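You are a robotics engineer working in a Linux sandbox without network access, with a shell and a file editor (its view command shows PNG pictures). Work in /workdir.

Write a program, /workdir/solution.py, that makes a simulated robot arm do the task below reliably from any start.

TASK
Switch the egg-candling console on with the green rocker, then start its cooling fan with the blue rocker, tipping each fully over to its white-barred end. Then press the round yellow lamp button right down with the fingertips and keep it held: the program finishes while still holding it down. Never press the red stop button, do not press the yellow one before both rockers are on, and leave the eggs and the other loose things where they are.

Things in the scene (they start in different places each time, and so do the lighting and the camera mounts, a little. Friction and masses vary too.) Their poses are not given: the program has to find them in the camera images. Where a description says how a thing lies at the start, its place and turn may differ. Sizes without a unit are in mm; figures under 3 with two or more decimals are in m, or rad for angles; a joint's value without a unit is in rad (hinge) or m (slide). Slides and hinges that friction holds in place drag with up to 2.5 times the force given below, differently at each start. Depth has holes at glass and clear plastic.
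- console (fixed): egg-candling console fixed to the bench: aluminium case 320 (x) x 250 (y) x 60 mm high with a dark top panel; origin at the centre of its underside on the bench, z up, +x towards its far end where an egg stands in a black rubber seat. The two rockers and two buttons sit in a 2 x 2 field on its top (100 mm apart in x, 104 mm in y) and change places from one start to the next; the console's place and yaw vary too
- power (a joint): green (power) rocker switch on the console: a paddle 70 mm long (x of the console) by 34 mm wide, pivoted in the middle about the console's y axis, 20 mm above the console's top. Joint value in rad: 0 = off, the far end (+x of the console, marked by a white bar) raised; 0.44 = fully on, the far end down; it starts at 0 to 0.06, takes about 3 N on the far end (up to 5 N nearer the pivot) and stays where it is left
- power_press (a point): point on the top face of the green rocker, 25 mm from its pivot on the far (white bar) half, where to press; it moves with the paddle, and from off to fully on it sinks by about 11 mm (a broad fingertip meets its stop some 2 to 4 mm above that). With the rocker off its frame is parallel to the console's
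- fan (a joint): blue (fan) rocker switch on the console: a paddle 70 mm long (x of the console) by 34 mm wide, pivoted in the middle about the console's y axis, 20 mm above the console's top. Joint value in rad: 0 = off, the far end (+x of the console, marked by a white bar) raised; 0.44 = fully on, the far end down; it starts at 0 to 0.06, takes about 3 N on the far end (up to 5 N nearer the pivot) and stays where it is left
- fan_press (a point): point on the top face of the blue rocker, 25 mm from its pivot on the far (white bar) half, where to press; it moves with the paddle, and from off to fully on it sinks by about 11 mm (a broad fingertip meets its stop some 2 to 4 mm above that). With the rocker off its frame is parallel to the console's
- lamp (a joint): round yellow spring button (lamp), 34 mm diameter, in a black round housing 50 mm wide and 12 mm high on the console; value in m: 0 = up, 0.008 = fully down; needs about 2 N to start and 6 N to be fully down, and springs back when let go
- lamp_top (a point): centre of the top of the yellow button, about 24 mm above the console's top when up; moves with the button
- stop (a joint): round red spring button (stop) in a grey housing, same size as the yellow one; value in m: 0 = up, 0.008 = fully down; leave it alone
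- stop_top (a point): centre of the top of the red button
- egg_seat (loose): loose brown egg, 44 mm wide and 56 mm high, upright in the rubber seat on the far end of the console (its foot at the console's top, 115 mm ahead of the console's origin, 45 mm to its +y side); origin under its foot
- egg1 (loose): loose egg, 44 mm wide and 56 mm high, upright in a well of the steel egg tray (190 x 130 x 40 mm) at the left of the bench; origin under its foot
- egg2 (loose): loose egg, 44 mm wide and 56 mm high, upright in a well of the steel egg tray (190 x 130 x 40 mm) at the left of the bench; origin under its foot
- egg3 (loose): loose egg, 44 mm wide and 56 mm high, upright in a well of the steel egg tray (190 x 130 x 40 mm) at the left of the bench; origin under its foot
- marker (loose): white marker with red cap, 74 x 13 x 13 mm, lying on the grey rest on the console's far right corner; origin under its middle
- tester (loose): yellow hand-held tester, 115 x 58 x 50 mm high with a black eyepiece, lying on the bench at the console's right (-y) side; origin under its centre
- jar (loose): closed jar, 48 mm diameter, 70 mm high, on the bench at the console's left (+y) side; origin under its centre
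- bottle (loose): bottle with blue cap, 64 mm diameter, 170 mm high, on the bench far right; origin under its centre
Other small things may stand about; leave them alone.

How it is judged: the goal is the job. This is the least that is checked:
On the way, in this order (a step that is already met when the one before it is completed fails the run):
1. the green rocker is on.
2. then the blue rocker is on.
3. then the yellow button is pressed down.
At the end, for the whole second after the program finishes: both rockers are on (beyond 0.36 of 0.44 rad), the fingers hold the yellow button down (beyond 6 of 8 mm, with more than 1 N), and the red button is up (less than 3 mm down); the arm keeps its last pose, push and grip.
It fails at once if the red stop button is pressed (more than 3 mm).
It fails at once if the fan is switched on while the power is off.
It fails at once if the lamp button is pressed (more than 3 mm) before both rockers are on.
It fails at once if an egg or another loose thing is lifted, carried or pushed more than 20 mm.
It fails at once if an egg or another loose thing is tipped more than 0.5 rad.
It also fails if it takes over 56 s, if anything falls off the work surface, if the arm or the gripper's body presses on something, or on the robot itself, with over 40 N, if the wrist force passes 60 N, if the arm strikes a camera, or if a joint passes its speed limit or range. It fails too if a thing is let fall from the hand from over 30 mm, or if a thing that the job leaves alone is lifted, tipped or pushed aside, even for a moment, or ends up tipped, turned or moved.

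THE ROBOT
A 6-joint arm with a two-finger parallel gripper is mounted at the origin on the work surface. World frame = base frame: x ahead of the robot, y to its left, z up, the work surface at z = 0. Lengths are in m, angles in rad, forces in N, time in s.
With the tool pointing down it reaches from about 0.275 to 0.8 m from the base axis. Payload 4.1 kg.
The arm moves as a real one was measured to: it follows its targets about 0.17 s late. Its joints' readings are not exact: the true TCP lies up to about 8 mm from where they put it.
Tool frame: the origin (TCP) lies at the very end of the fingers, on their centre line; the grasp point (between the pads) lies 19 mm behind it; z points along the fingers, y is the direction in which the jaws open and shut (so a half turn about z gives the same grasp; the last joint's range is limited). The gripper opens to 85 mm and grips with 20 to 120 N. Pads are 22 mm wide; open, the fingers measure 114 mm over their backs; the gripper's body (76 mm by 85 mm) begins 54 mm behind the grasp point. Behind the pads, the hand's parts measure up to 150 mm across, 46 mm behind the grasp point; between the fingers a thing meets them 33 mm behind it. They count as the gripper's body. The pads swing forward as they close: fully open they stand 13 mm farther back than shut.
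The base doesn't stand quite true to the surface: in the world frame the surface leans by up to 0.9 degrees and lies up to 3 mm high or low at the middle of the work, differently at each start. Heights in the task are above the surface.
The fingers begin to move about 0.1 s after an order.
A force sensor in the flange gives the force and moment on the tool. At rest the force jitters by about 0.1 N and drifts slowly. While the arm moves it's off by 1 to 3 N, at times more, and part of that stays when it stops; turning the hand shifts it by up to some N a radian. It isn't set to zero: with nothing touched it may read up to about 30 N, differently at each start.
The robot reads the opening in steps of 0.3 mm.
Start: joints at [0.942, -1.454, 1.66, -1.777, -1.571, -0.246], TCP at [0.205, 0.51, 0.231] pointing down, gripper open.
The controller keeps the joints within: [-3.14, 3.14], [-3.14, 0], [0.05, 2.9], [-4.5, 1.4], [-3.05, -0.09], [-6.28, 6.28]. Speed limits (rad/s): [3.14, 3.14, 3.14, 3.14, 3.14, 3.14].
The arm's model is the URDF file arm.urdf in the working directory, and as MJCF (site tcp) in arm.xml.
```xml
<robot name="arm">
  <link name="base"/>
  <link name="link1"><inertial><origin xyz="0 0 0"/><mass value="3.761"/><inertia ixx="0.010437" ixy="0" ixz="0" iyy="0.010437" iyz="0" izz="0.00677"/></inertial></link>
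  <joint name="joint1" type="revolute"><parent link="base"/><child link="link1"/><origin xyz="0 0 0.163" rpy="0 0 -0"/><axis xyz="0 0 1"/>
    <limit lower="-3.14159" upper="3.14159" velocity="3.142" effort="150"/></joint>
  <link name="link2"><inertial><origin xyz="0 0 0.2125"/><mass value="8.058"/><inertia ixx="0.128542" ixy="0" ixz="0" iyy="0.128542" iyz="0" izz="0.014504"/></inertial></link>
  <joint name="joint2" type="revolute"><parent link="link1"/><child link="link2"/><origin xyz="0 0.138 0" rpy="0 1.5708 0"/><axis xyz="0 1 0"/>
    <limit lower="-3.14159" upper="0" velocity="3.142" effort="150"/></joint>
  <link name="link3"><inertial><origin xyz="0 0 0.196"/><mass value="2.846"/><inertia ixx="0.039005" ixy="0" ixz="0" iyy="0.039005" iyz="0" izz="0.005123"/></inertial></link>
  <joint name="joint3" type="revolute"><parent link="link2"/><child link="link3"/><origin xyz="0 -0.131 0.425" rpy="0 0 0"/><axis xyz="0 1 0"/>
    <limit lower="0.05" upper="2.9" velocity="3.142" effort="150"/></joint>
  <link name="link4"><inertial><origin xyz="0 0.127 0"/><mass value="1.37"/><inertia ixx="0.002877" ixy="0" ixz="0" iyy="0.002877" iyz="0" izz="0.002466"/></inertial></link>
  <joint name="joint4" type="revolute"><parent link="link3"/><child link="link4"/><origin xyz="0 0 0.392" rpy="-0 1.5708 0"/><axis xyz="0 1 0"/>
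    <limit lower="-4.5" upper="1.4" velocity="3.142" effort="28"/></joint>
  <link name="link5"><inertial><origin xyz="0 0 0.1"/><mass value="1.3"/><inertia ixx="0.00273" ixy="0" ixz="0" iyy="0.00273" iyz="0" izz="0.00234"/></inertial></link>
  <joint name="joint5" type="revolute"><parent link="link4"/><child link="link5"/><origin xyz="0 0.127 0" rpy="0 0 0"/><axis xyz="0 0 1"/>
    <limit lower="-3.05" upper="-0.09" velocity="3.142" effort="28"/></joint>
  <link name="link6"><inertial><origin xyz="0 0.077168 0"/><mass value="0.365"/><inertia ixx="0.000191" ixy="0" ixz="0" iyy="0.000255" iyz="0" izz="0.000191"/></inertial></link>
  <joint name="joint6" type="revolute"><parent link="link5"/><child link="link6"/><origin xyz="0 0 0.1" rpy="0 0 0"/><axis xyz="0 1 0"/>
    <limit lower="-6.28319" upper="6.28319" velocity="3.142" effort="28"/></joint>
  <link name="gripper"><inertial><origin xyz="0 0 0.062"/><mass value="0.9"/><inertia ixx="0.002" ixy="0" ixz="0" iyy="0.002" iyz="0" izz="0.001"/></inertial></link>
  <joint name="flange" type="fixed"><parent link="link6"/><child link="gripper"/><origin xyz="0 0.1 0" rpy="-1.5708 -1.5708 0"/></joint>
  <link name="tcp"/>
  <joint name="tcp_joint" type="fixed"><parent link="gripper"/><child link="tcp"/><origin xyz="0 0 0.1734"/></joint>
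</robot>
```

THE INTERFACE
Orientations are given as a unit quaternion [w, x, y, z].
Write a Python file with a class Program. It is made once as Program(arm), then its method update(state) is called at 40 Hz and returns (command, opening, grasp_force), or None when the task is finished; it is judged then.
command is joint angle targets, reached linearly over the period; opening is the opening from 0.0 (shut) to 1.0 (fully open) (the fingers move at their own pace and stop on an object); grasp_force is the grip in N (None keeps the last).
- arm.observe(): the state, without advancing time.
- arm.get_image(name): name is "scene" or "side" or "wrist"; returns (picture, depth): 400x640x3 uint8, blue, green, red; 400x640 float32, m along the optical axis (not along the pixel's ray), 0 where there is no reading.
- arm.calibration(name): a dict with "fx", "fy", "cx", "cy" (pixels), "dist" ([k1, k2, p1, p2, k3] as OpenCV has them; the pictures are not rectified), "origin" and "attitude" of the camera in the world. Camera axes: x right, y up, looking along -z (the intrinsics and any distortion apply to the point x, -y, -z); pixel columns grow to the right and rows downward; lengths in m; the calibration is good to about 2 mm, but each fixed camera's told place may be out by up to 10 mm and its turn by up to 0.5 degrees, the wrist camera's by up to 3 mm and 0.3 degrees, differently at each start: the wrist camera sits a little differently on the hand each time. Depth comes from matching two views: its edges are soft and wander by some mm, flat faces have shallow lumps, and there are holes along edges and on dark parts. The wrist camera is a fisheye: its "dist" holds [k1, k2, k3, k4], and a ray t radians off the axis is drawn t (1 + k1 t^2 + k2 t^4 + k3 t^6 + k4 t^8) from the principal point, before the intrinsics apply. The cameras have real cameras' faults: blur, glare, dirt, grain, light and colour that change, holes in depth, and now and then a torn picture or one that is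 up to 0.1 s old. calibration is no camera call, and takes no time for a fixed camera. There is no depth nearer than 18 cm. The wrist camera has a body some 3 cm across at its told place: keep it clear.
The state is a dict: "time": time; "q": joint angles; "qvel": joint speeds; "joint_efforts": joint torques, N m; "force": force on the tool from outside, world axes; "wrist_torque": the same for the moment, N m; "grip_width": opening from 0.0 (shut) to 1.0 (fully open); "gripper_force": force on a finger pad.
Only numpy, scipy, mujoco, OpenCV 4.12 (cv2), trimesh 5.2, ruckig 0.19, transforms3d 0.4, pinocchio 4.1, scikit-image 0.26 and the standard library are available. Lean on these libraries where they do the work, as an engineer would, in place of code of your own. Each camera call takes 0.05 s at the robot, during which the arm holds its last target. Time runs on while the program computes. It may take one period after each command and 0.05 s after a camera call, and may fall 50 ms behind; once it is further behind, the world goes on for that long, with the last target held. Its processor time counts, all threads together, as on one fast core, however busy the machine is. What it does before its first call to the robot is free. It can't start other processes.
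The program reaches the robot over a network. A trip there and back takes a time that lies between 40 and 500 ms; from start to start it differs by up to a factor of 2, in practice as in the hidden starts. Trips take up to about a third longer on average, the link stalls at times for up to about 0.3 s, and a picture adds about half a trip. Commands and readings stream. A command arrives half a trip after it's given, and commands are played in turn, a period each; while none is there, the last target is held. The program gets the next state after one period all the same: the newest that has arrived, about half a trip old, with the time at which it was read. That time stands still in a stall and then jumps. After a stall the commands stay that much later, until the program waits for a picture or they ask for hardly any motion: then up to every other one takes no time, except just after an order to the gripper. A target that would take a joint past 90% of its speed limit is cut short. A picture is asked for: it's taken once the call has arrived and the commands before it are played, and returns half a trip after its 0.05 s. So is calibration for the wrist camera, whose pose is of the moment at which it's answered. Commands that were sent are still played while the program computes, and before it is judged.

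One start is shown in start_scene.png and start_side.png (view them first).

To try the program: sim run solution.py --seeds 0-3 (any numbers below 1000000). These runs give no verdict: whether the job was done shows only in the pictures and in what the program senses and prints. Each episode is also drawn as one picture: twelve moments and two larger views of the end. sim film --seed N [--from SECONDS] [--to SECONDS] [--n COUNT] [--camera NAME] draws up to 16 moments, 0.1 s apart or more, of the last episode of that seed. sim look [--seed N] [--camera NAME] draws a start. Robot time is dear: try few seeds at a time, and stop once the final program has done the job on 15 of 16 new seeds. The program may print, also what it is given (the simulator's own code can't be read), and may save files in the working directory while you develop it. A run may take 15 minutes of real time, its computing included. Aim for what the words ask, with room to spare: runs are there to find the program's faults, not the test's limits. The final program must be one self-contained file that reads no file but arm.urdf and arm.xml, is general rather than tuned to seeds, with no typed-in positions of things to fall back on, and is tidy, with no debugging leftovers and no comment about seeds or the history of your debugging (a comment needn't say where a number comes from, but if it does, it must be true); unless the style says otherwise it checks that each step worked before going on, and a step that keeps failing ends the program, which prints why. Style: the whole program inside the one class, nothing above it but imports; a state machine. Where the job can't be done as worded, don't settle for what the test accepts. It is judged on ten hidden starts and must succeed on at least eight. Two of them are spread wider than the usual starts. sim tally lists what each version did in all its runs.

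View /workdir/start_scene.png

View /workdir/start_side.png

```bash
cd /workdir; ls -la; cat arm.xml; sim --help; nproc
```

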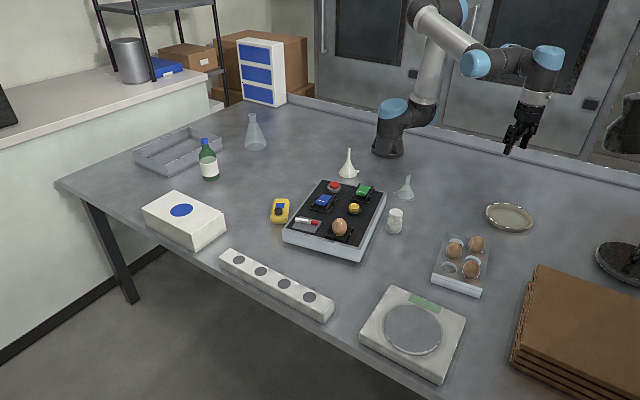

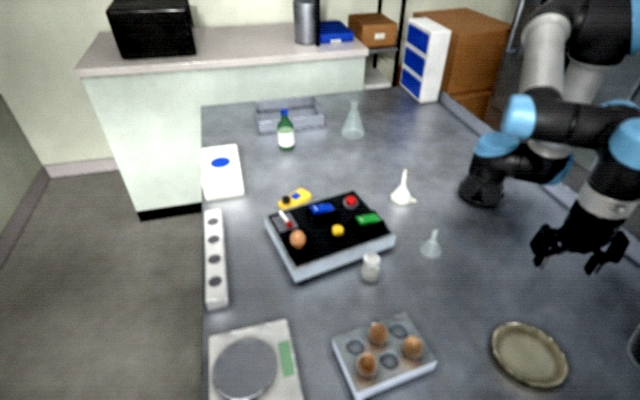

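```text
total 780
drwxr-xr-x  3 agent agent   4096 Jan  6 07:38 .
drwxr-xr-x 23 root  root    4096 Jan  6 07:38 ..
-rw-r--r--  1 agent agent   2853 Jan  1  1970 arm.urdf
-rw-r--r--  1 agent agent   1908 Jan  1  1970 arm.xml
drwxr-xr-x  2 agent agent   4096 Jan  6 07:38 pics
-rw-r--r--  1 agent agent 391596 Jan  1  1970 start_scene.png
-rw-r--r--  1 agent agent 384093 Jan  1  1970 start_side.png
<mujoco model="arm">
  <compiler angle="radian" eulerseq="XYZ"/>
  <worldbody>
    <body name="link1" pos="0 0 0.163" euler="0 0 -0">
      <joint name="joint1" axis="0 0 1" range="-3.14159 3.14159" armature="2.92"/>
      <inertial pos="0 0 0" mass="3.761" fullinertia="0.010437 0.010437 0.00677 0 0 0"/>
      <body name="link2" pos="0 0.138 0" euler="0 1.5708 0">
        <joint name="joint2" axis="0 1 0" range="-3.14159 0" armature="2.92"/>
        <inertial pos="0 0 0.2125" mass="8.058" fullinertia="0.128542 0.128542 0.014504 0 0 0"/>
        <body name="link3" pos="0 -0.131 0.425" euler="0 0 0">
          <joint name="joint3" axis="0 1 0" range="0.05 2.9" armature="2.59"/>
          <inertial pos="0 0 0.196" mass="2.846" fullinertia="0.039005 0.039005 0.005123 0 0 0"/>
          <body name="link4" pos="0 0 0.392" euler="-0 1.5708 0">
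            <joint name="joint4" axis="0 1 0" range="-4.5 1.4" armature="0.302"/>
            <inertial pos="0 0.127 0" mass="1.37" fullinertia="0.002877 0.002877 0.002466 0 0 0"/>
            <body name="link5" pos="0 0.127 0" euler="0 0 0">
              <joint name="joint5" axis="0 0 1" range="-3.05 -0.09" armature="0.297"/>
              <inertial pos="0 0 0.1" mass="1.3" fullinertia="0.00273 0.00273 0.00234 0 0 0"/>
              <body name="link6" pos="0 0 0.1" euler="0 0 0">
                <joint name="joint6" axis="0 1 0" range="-6.28319 6.28319" armature="0.292"/>
                <inertial pos="0 0.077168 0" mass="0.365" fullinertia="0.000191 0.000255 0.000191 0 0 0"/>
                <body name="gripper" pos="0 0.1 0" euler="-1.5708 -1.5708 0">
                  <inertial pos="0 0 0.062" mass="0.9" diaginertia="0.002 0.002 0.001"/>
                  <site name="tcp" pos="0 0 0.1734"/>
                </body>
              </body>
            </body>
          </body>
        </body>
      </body>
    </body>
  </worldbody>
</mujoco>usage: sim [-h] {run,look,film,tally} ...

positional arguments:
  {run,look,film,tally}

options:
  -h, --help            show this help message and exit
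4
```

```bash
cd /workdir; for c in run look film tally; do sim $c --help; done; sim look --seed 1; sim look --seed 2 --camera wrist; ls pics
```

```text
usage: sim run [-h] [--seeds SEEDS] [--film] program

positional arguments:
  program

options:
  -h, --help     show this help message and exit
  --seeds SEEDS
  --film
usage: sim look [-h] [--seed SEED] [--camera CAMERA]

options:
  -h, --help       show this help message and exit
  --seed SEED
  --camera CAMERA
usage: sim film [-h] [--seed SEED] [--from START] [--to STOP] [--n N]
                [--camera CAMERA]

options:
  -h, --help       show this help message and exit
  --seed SEED
  --from START
  --to STOP
  --n N
  --camera CAMERA
usage: sim tally [-h] [program]

positional arguments:
  program

options:
  -h, --help  show this help message and exit
picture: /workdir/pics/look_1.png
picture: /workdir/pics/look_2.png
look_1.png
look_2.png
```

View /workdir/pics/look_1.png

View /workdir/pics/look_2.png

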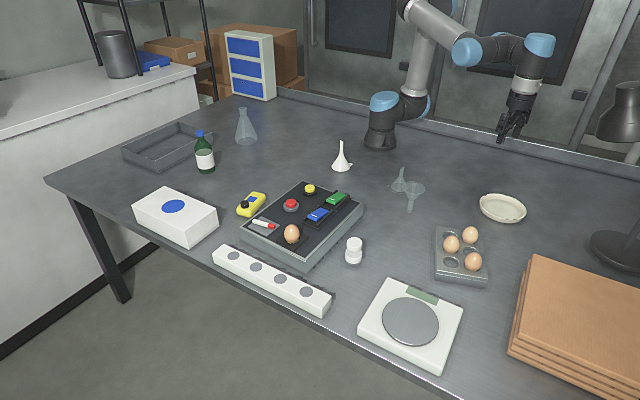

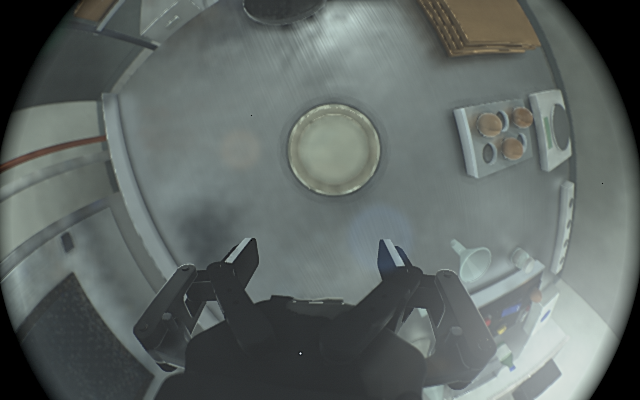

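```bash
cd /workdir; mkdir -p data; cat > probe.py <<'E'
import numpy as np, mujoco, pickle, time, os
from scipy.spatial.transform import Rotation as Rot
class Program:
    def __init__(s, arm):
        s.arm=arm; s.m=mujoco.MjModel.from_xml_path('arm.xml'); s.d=mujoco.MjData(s.m)
        s.rec=[]; s.log=[]; s.g=s.run(); s.op=1.0
    def fk(s,q):
        s.d.qpos[:]=q; mujoco.mj_kinematics(s.m,s.d); mujoco.mj_comPos(s.m,s.d)
        return s.d.site_xpos[0].copy(), s.d.site_xmat[0].reshape(3,3).copy()
    def ik(s,p,R,q):
        q=q.copy(); J=np.zeros((6,6))
        for _ in range(50):
            pp,RR=s.fk(q); e=np.r_[p-pp,Rot.from_matrix(R@RR.T).as_rotvec()]
            if np.abs(e).max()<1e-6: break
            mujoco.mj_jacSite(s.m,s.d,J[:3],J[3:],0); dq=np.linalg.solve(J,e); q+=dq/max(1,np.abs(dq).max()/.3)
        return q
    def snap(s,n):
        im,de=s.arm.get_image(n); c=s.arm.calibration(n); st=s.arm.observe()
        s.rec.append(dict(n=n,im=im,de=de,c=c,st=st,fk=s.fk(s.q)))
    def go(s,q1,T):
        q0=s.q.copy(); n=int(T*40)
        for i in range(1,n+1):
            u=i/n; s.q=q0+(q1-q0)*u**3*(10-15*u+6*u*u); yield
        for i in range(24): yield
    def run(s):
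        s.q=np.array(s.st['q']); p,R=s.fk(s.q); print(p,R)
        for n in ('scene','side','wrist'):
            s.snap(n); print(n,s.rec[-1]['c'],s.rec[-1]['st']['time']); yield
        s.op=0.
        for P,yaw in (([.48,0,.30],-np.pi/2),([.48,0,.22],-np.pi/2),([.5,-0.05,.22],0)):
            c,n=np.cos(yaw),np.sin(yaw)
            x=np.array([-n,c,0]); z=np.array([0,0,-1.]); R=np.c_[x,np.cross(z,x),z]
            q=s.ik(np.array(P),R,s.q); print(q)
            yield from s.go(q,2.5 if P[2]>.25 else 1.6)
            s.snap('wrist'); yield
        s.snap('scene'); yield
        pickle.dump((s.rec,s.log),open('data/p%d.pkl'%len(os.listdir('data')),'wb'))
    def update(s,st):
        s.st=st
        try: next(s.g)
        except StopIteration: return None
        s.log.append((st,s.q.copy()))
        return s.q,s.op,40
E
sim run probe.py --seeds 0-2; ls data
```

```text
seed 0: ran (11.23 s)
  peaks (forces smoothed over 0.04 s; joint_speed as a share of its limit): {'wrist_N': 0.74, 'joint_speed': 0.6}
  printed:
    [0.2054195  0.51017571 0.23129953] [[ 3.73501327e-01  9.27629645e-01 -2.84211104e-06]
     [ 9.27629645e-01 -3.73501327e-01 -1.62072337e-05]
     [-1.60958427e-05  3.41699682e-06 -1.00000000e+00]]
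    scene {'fx': 366.35, 'fy': 366.46, 'cx': 321.98, 'cy': 193.03, 'dist': array([-0.0326 ,  0.03686, -0.00016, -0.00024, -0.01284]), 'origin': array([1.40536777, 0.55438344, 0.80439738]), 'attitude': array([0.42433555, 0.22477044, 0.393485  , 0.78395608])} 0.1833
    side {'fx': 377.7, 'fy': 377.7, 'cx': 326.7, 'cy': 198.5, 'dist': array([0.0532, 0.    , 0.    , 0.    , 0.    ]), 'origin': array([0.81648088, 0.86551139, 0.80091488]), 'attitude': array([0.10986062, 0.06453544, 0.42391047, 0.89669713])} 0.45
    wrist {'fx': 213.93, 'fy': 214.3, 'cx': 331.86, 'cy': 203.31, 'dist': array([-0.01815, -0.00661,  0.00139, -0.0001 ]), 'origin': array([0.24209716, 0.56985158, 0.37352522]), 'attitude': array([ 0.97265862, -0.13305194,  0.02645774, -0.18850033])} 0.8417
    [-0.28292693 -1.64345621  1.67784355 -1.60518999 -1.5707928  -0.28292326]
    [-0.28292693 -1.61695726  1.85949616 -1.81334154 -1.5707928  -0.28292326]
    [-0.3696046  -1.56167215  1.80535359 -1.81448169 -1.57079765 -1.94039725]
seed 1: ran (11.05 s)
  peaks (forces smoothed over 0.04 s; joint_speed as a share of its limit): {'wrist_N': 0.74, 'joint_speed': 0.6}
  printed:
    [0.20541781 0.51018426 0.23130654] [[ 3.73512458e-01  9.27625163e-01  1.12760353e-05]
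     [ 9.27625163e-01 -3.73512458e-01  3.20096066e-06]
     [ 7.18103132e-06  9.26433541e-06 -1.00000000e+00]]
    scene {'fx': 366.35, 'fy': 366.46, 'cx': 321.98, 'cy': 193.03, 'dist': array([-0.0326 ,  0.03686, -0.00016, -0.00024, -0.01284]), 'origin': array([1.41940998, 0.53919617, 0.74578498]), 'attitude': array([0.43152498, 0.23367705, 0.40294499, 0.77253903])} 0.1667
    side {'fx': 377.7, 'fy': 377.7, 'cx': 326.7, 'cy': 198.5, 'dist': array([0.0532, 0.    , 0.    , 0.    , 0.    ]), 'origin': array([0.82559915, 0.88708368, 0.80326838]), 'attitude': array([0.13007657, 0.05976973, 0.42770864, 0.89250937])} 0.4167
    wrist {'fx': 213.93, 'fy': 214.3, 'cx': 331.86, 'cy': 203.31, 'dist': array([-0.01815, -0.00661,  0.00139, -0.0001 ]), 'origin': array([0.24209324, 0.56985739, 0.37353269]), 'attitude': array([ 0.97265896, -0.13304111,  0.02645359, -0.18850683])} 0.775
    [-0.28292693 -1.64345621  1.67784355 -1.60518999 -1.5707928  -0.28292326]
    [-0.28292693 -1.61695726  1.85949616 -1.81334154 -1.5707928  -0.28292326]
    [-0.3696046  -1.56167215  1.80535359 -1.81448169 -1.57079765 -1.94039725]
seed 2: ran (10.96 s)
  peaks (forces smoothed over 0.04 s; joint_speed as a share of its limit): {'wrist_N': 0.74, 'joint_speed': 0.6}
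  printed:
    [0.20540991 0.51017871 0.23129953] [[ 3.73501327e-01  9.27629645e-01  6.86248482e-06]
     [ 9.27629645e-01 -3.73501326e-01 -2.32662596e-05]
     [-1.90193250e-05  1.50558232e-05 -1.00000000e+00]]
    scene {'fx': 366.35, 'fy': 366.46, 'cx': 321.98, 'cy': 193.03, 'dist': array([-0.0326 ,  0.03686, -0.00016, -0.00024, -0.01284]), 'origin': array([1.42051326, 0.5637093 , 0.78567489]), 'attitude': array([0.43035855, 0.21572653, 0.40205545, 0.77884851])} 0.1583
    side {'fx': 377.7, 'fy': 377.7, 'cx': 326.7, 'cy': 198.5, 'dist': array([0.0532, 0.    , 0.    , 0.    , 0.    ]), 'origin': array([0.81155915, 0.88327567, 0.8391679 ]), 'attitude': array([0.10891733, 0.05176646, 0.41632156, 0.90118456])} 0.4
    wrist {'fx': 213.93, 'fy': 214.3, 'cx': 331.86, 'cy': 203.31, 'dist': array([-0.01815, -0.00661,  0.00139, -0.0001 ]), 'origin': array([0.24208185, 0.56985862, 0.37352137]), 'attitude': array([ 0.97265832, -0.1330546 ,  0.02645245, -0.18850076])} 0.7417
    [-0.28292693 -1.64345621  1.67784355 -1.60518999 -1.5707928  -0.28292326]
    [-0.28292693 -1.61695726  1.85949616 -1.81334154 -1.5707928  -0.28292326]
    [-0.3696046  -1.56167215  1.80535359 -1.81448169 -1.57079765 -1.94039725]
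seed 0 drawn, picture: /workdir/pics/film_3_0.png
seed 1 drawn, picture: /workdir/pics/film_3_1.png
seed 2 drawn, picture: /workdir/pics/film_3_2.png
3 run
p0.pkl
p1.pkl
p2.pkl
```

```bash
cd /workdir; cat > v.py <<'E'
import pickle,numpy as np,cv2
from scipy.spatial.transform import Rotation as Rot
for k in range(3):
    rec,log=pickle.load(open(f'data/p{k}.pkl','rb'))
    rows=[]
    for r in rec[3:6]:
        d=cv2.applyColorMap(np.clip((r['de']-.15)/.4*255,0,255).astype('u1'),cv2.COLORMAP_TURBO); d[r['de']==0]=0
        rows.append(np.hstack([r['im'],d]))
        p,R=r['fk']; c=r['c']; Rc=Rot.from_quat(c['attitude'],scalar_first=True).as_matrix()
        print(R.T@(c['origin']-p), (R.T@Rc).round(3).tolist(), r['st']['q']-0, r['st']['force'])
    cv2.imwrite(f'pics/w{k}.png',np.vstack(rows))
E
python v.py
```

View /workdir/pics/w0.png

View /workdir/pics/w2.png

```text
[ 0.0690549   0.01172943 -0.14222297] [[-0.0, 0.963, 0.269], [1.0, -0.0, 0.001], [0.001, 0.269, -0.963]] [-0.282924 -1.643448  1.67784  -1.605192 -1.570788 -0.282924] [ -2.54420423  -5.6272828  -15.94112837]
[ 0.06905515  0.01172979 -0.14222304] [[-0.0, 0.963, 0.269], [1.0, -0.0, 0.001], [0.001, 0.269, -0.963]] [-0.282912 -1.616952  1.859496 -1.813344 -1.570788 -0.282924] [ -2.93943727  -5.62721253 -15.96417434]
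[ 0.06905524  0.01172983 -0.14222229] [[-0.0, 0.963, 0.269], [1.0, -0.0, 0.001], [0.001, 0.269, -0.963]] [-0.369612 -1.56168   1.805352 -1.814484 -1.5708   -1.9404  ] [ -0.02458317  -3.64720087 -16.73201972]
[ 0.0690538   0.0117334  -0.14222539] [[-0.0, 0.963, 0.269], [1.0, -0.0, 0.001], [0.001, 0.269, -0.963]] [-0.282912 -1.643448  1.677852 -1.605204 -1.5708   -0.282924] [ -5.61015589 -10.81472235  -5.14393022]
[ 0.06905405  0.01173363 -0.14222562] [[-0.0, 0.963, 0.269], [1.0, -0.0, 0.001], [0.001, 0.269, -0.963]] [-0.282912 -1.616952  1.859508 -1.813332 -1.570788 -0.282924] [ -6.37246271 -10.98986872  -5.00559258]
[ 0.0690542   0.01173371 -0.14222488] [[-0.0, 0.963, 0.269], [1.0, -0.0, 0.001], [0.001, 0.269, -0.963]] [-0.369612 -1.561668  1.805352 -1.814484 -1.5708   -1.9404  ] [ 3.27283387 -8.65167094 -5.02709303]
[ 0.06905374  0.01173459 -0.14222644] [[-0.0, 0.963, 0.269], [1.0, -0.0, 0.001], [0.001, 0.269, -0.963]] [-0.282936 -1.643448  1.67784  -1.605192 -1.570788 -0.282924] [ 13.88841983   3.71633545 -19.45965236]
[ 0.06905393  0.01173469 -0.14222661] [[-0.0, 0.963, 0.269], [1.0, -0.0, 0.001], [0.001, 0.269, -0.963]] [-0.282912 -1.616964  1.859496 -1.813344 -1.5708   -0.282924] [ 14.23141934   3.8416199  -19.41733951]
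[ 0.06905409  0.01173478 -0.14222611] [[-0.0, 0.963, 0.269], [1.0, -0.0, 0.001], [0.001, 0.269, -0.963]] [-0.3696   -1.561668  1.805364 -1.814484 -1.5708   -1.9404  ] [  1.68390872  11.55818534 -19.09459009]
```

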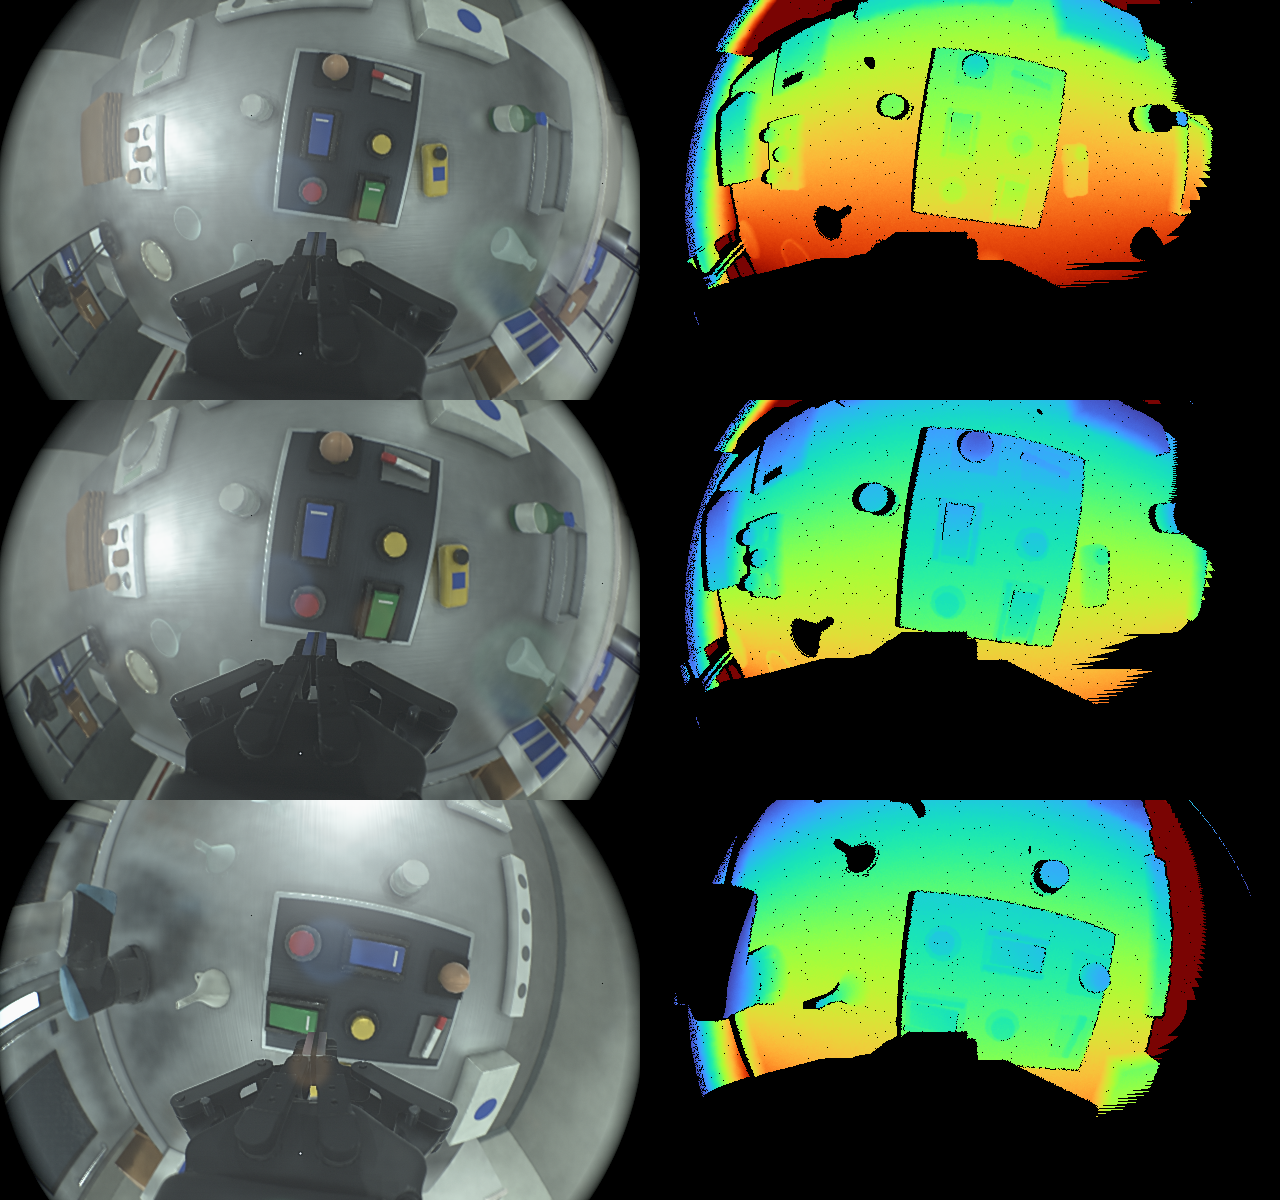

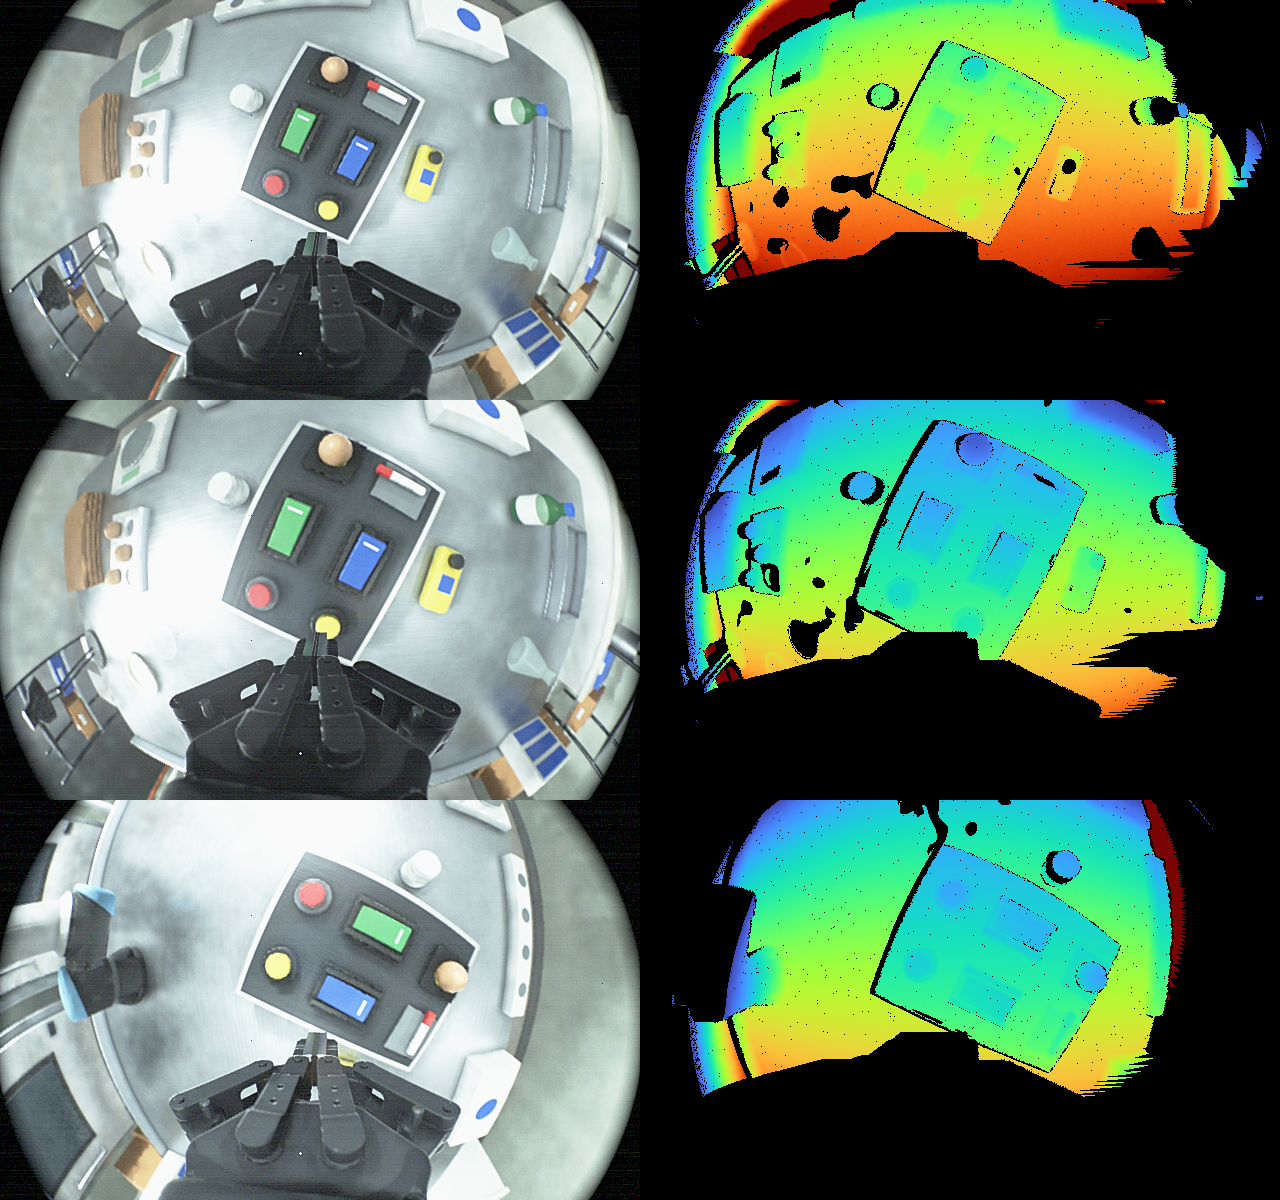

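```bash
cd /workdir; cat > geo.py <<'E'
import pickle,numpy as np,cv2
from scipy.spatial.transform import Rotation as Rot
def KR(c):
    K=np.array([[c['fx'],0,c['cx']],[0,c['fy'],c['cy']],[0,0,1]])
    return K,Rot.from_quat(c['attitude'],scalar_first=True).as_matrix()@np.diag([1,-1,-1.])
def cloud(r):
    c=r['c'];K,R=KR(c); uv=np.stack(np.meshgrid(np.arange(640.),np.arange(400.)),-1).reshape(-1,1,2)
    f=cv2.fisheye.undistortPoints if len(c['dist'])==4 else cv2.undistortPoints
    xy=f(uv,K,c['dist']).reshape(400,640,2)
    P=(np.dstack([xy,np.ones((400,640))])*r['de'][...,None])@R.T+c['origin']; P[r['de']==0]=np.nan
    return P
def proj(r,P):
    c=r['c'];K,R=KR(c); X=((P-c['origin'])@R).reshape(-1,1,3)
    if len(c['dist'])==4: uv=cv2.fisheye.projectPoints(X,np.zeros(3),np.zeros(3),K,c['dist'])[0]
    else: uv=cv2.projectPoints(X,np.zeros(3),np.zeros(3),K,c['dist'])[0]
    return uv.reshape(P.shape[:-1]+(2,)).astype('f4')
if __name__=='__main__':
  for k in range(3):
    rec,log=pickle.load(open(f'data/p{k}.pkl','rb'))
    a=[];b=[]
    for r in [rec[0]]+rec[3:6]:
        X,Y=np.meshgrid(np.arange(.8,.38,-.001),np.arange(.2,-.2,-.001),indexing='ij')
        uv=proj(r,np.dstack([X,Y,X*0+.084])); a.append(cv2.remap(r['im'],uv,None,cv2.INTER_LINEAR))
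        Z=cv2.remap(cloud(r)[...,2].astype('f4'),uv,None,cv2.INTER_NEAREST)
        d=cv2.applyColorMap(np.clip(np.nan_to_num(Z-.05)/.06*255,0,255).astype('u1'),cv2.COLORMAP_TURBO); b.append(d)
    cv2.imwrite(f'pics/o{k}.png',np.vstack([np.hstack(a),np.hstack(b)]))
E
python geo.py
```

View /workdir/pics/o0.png

View /workdir/pics/o1.png

View /workdir/pics/o2.png

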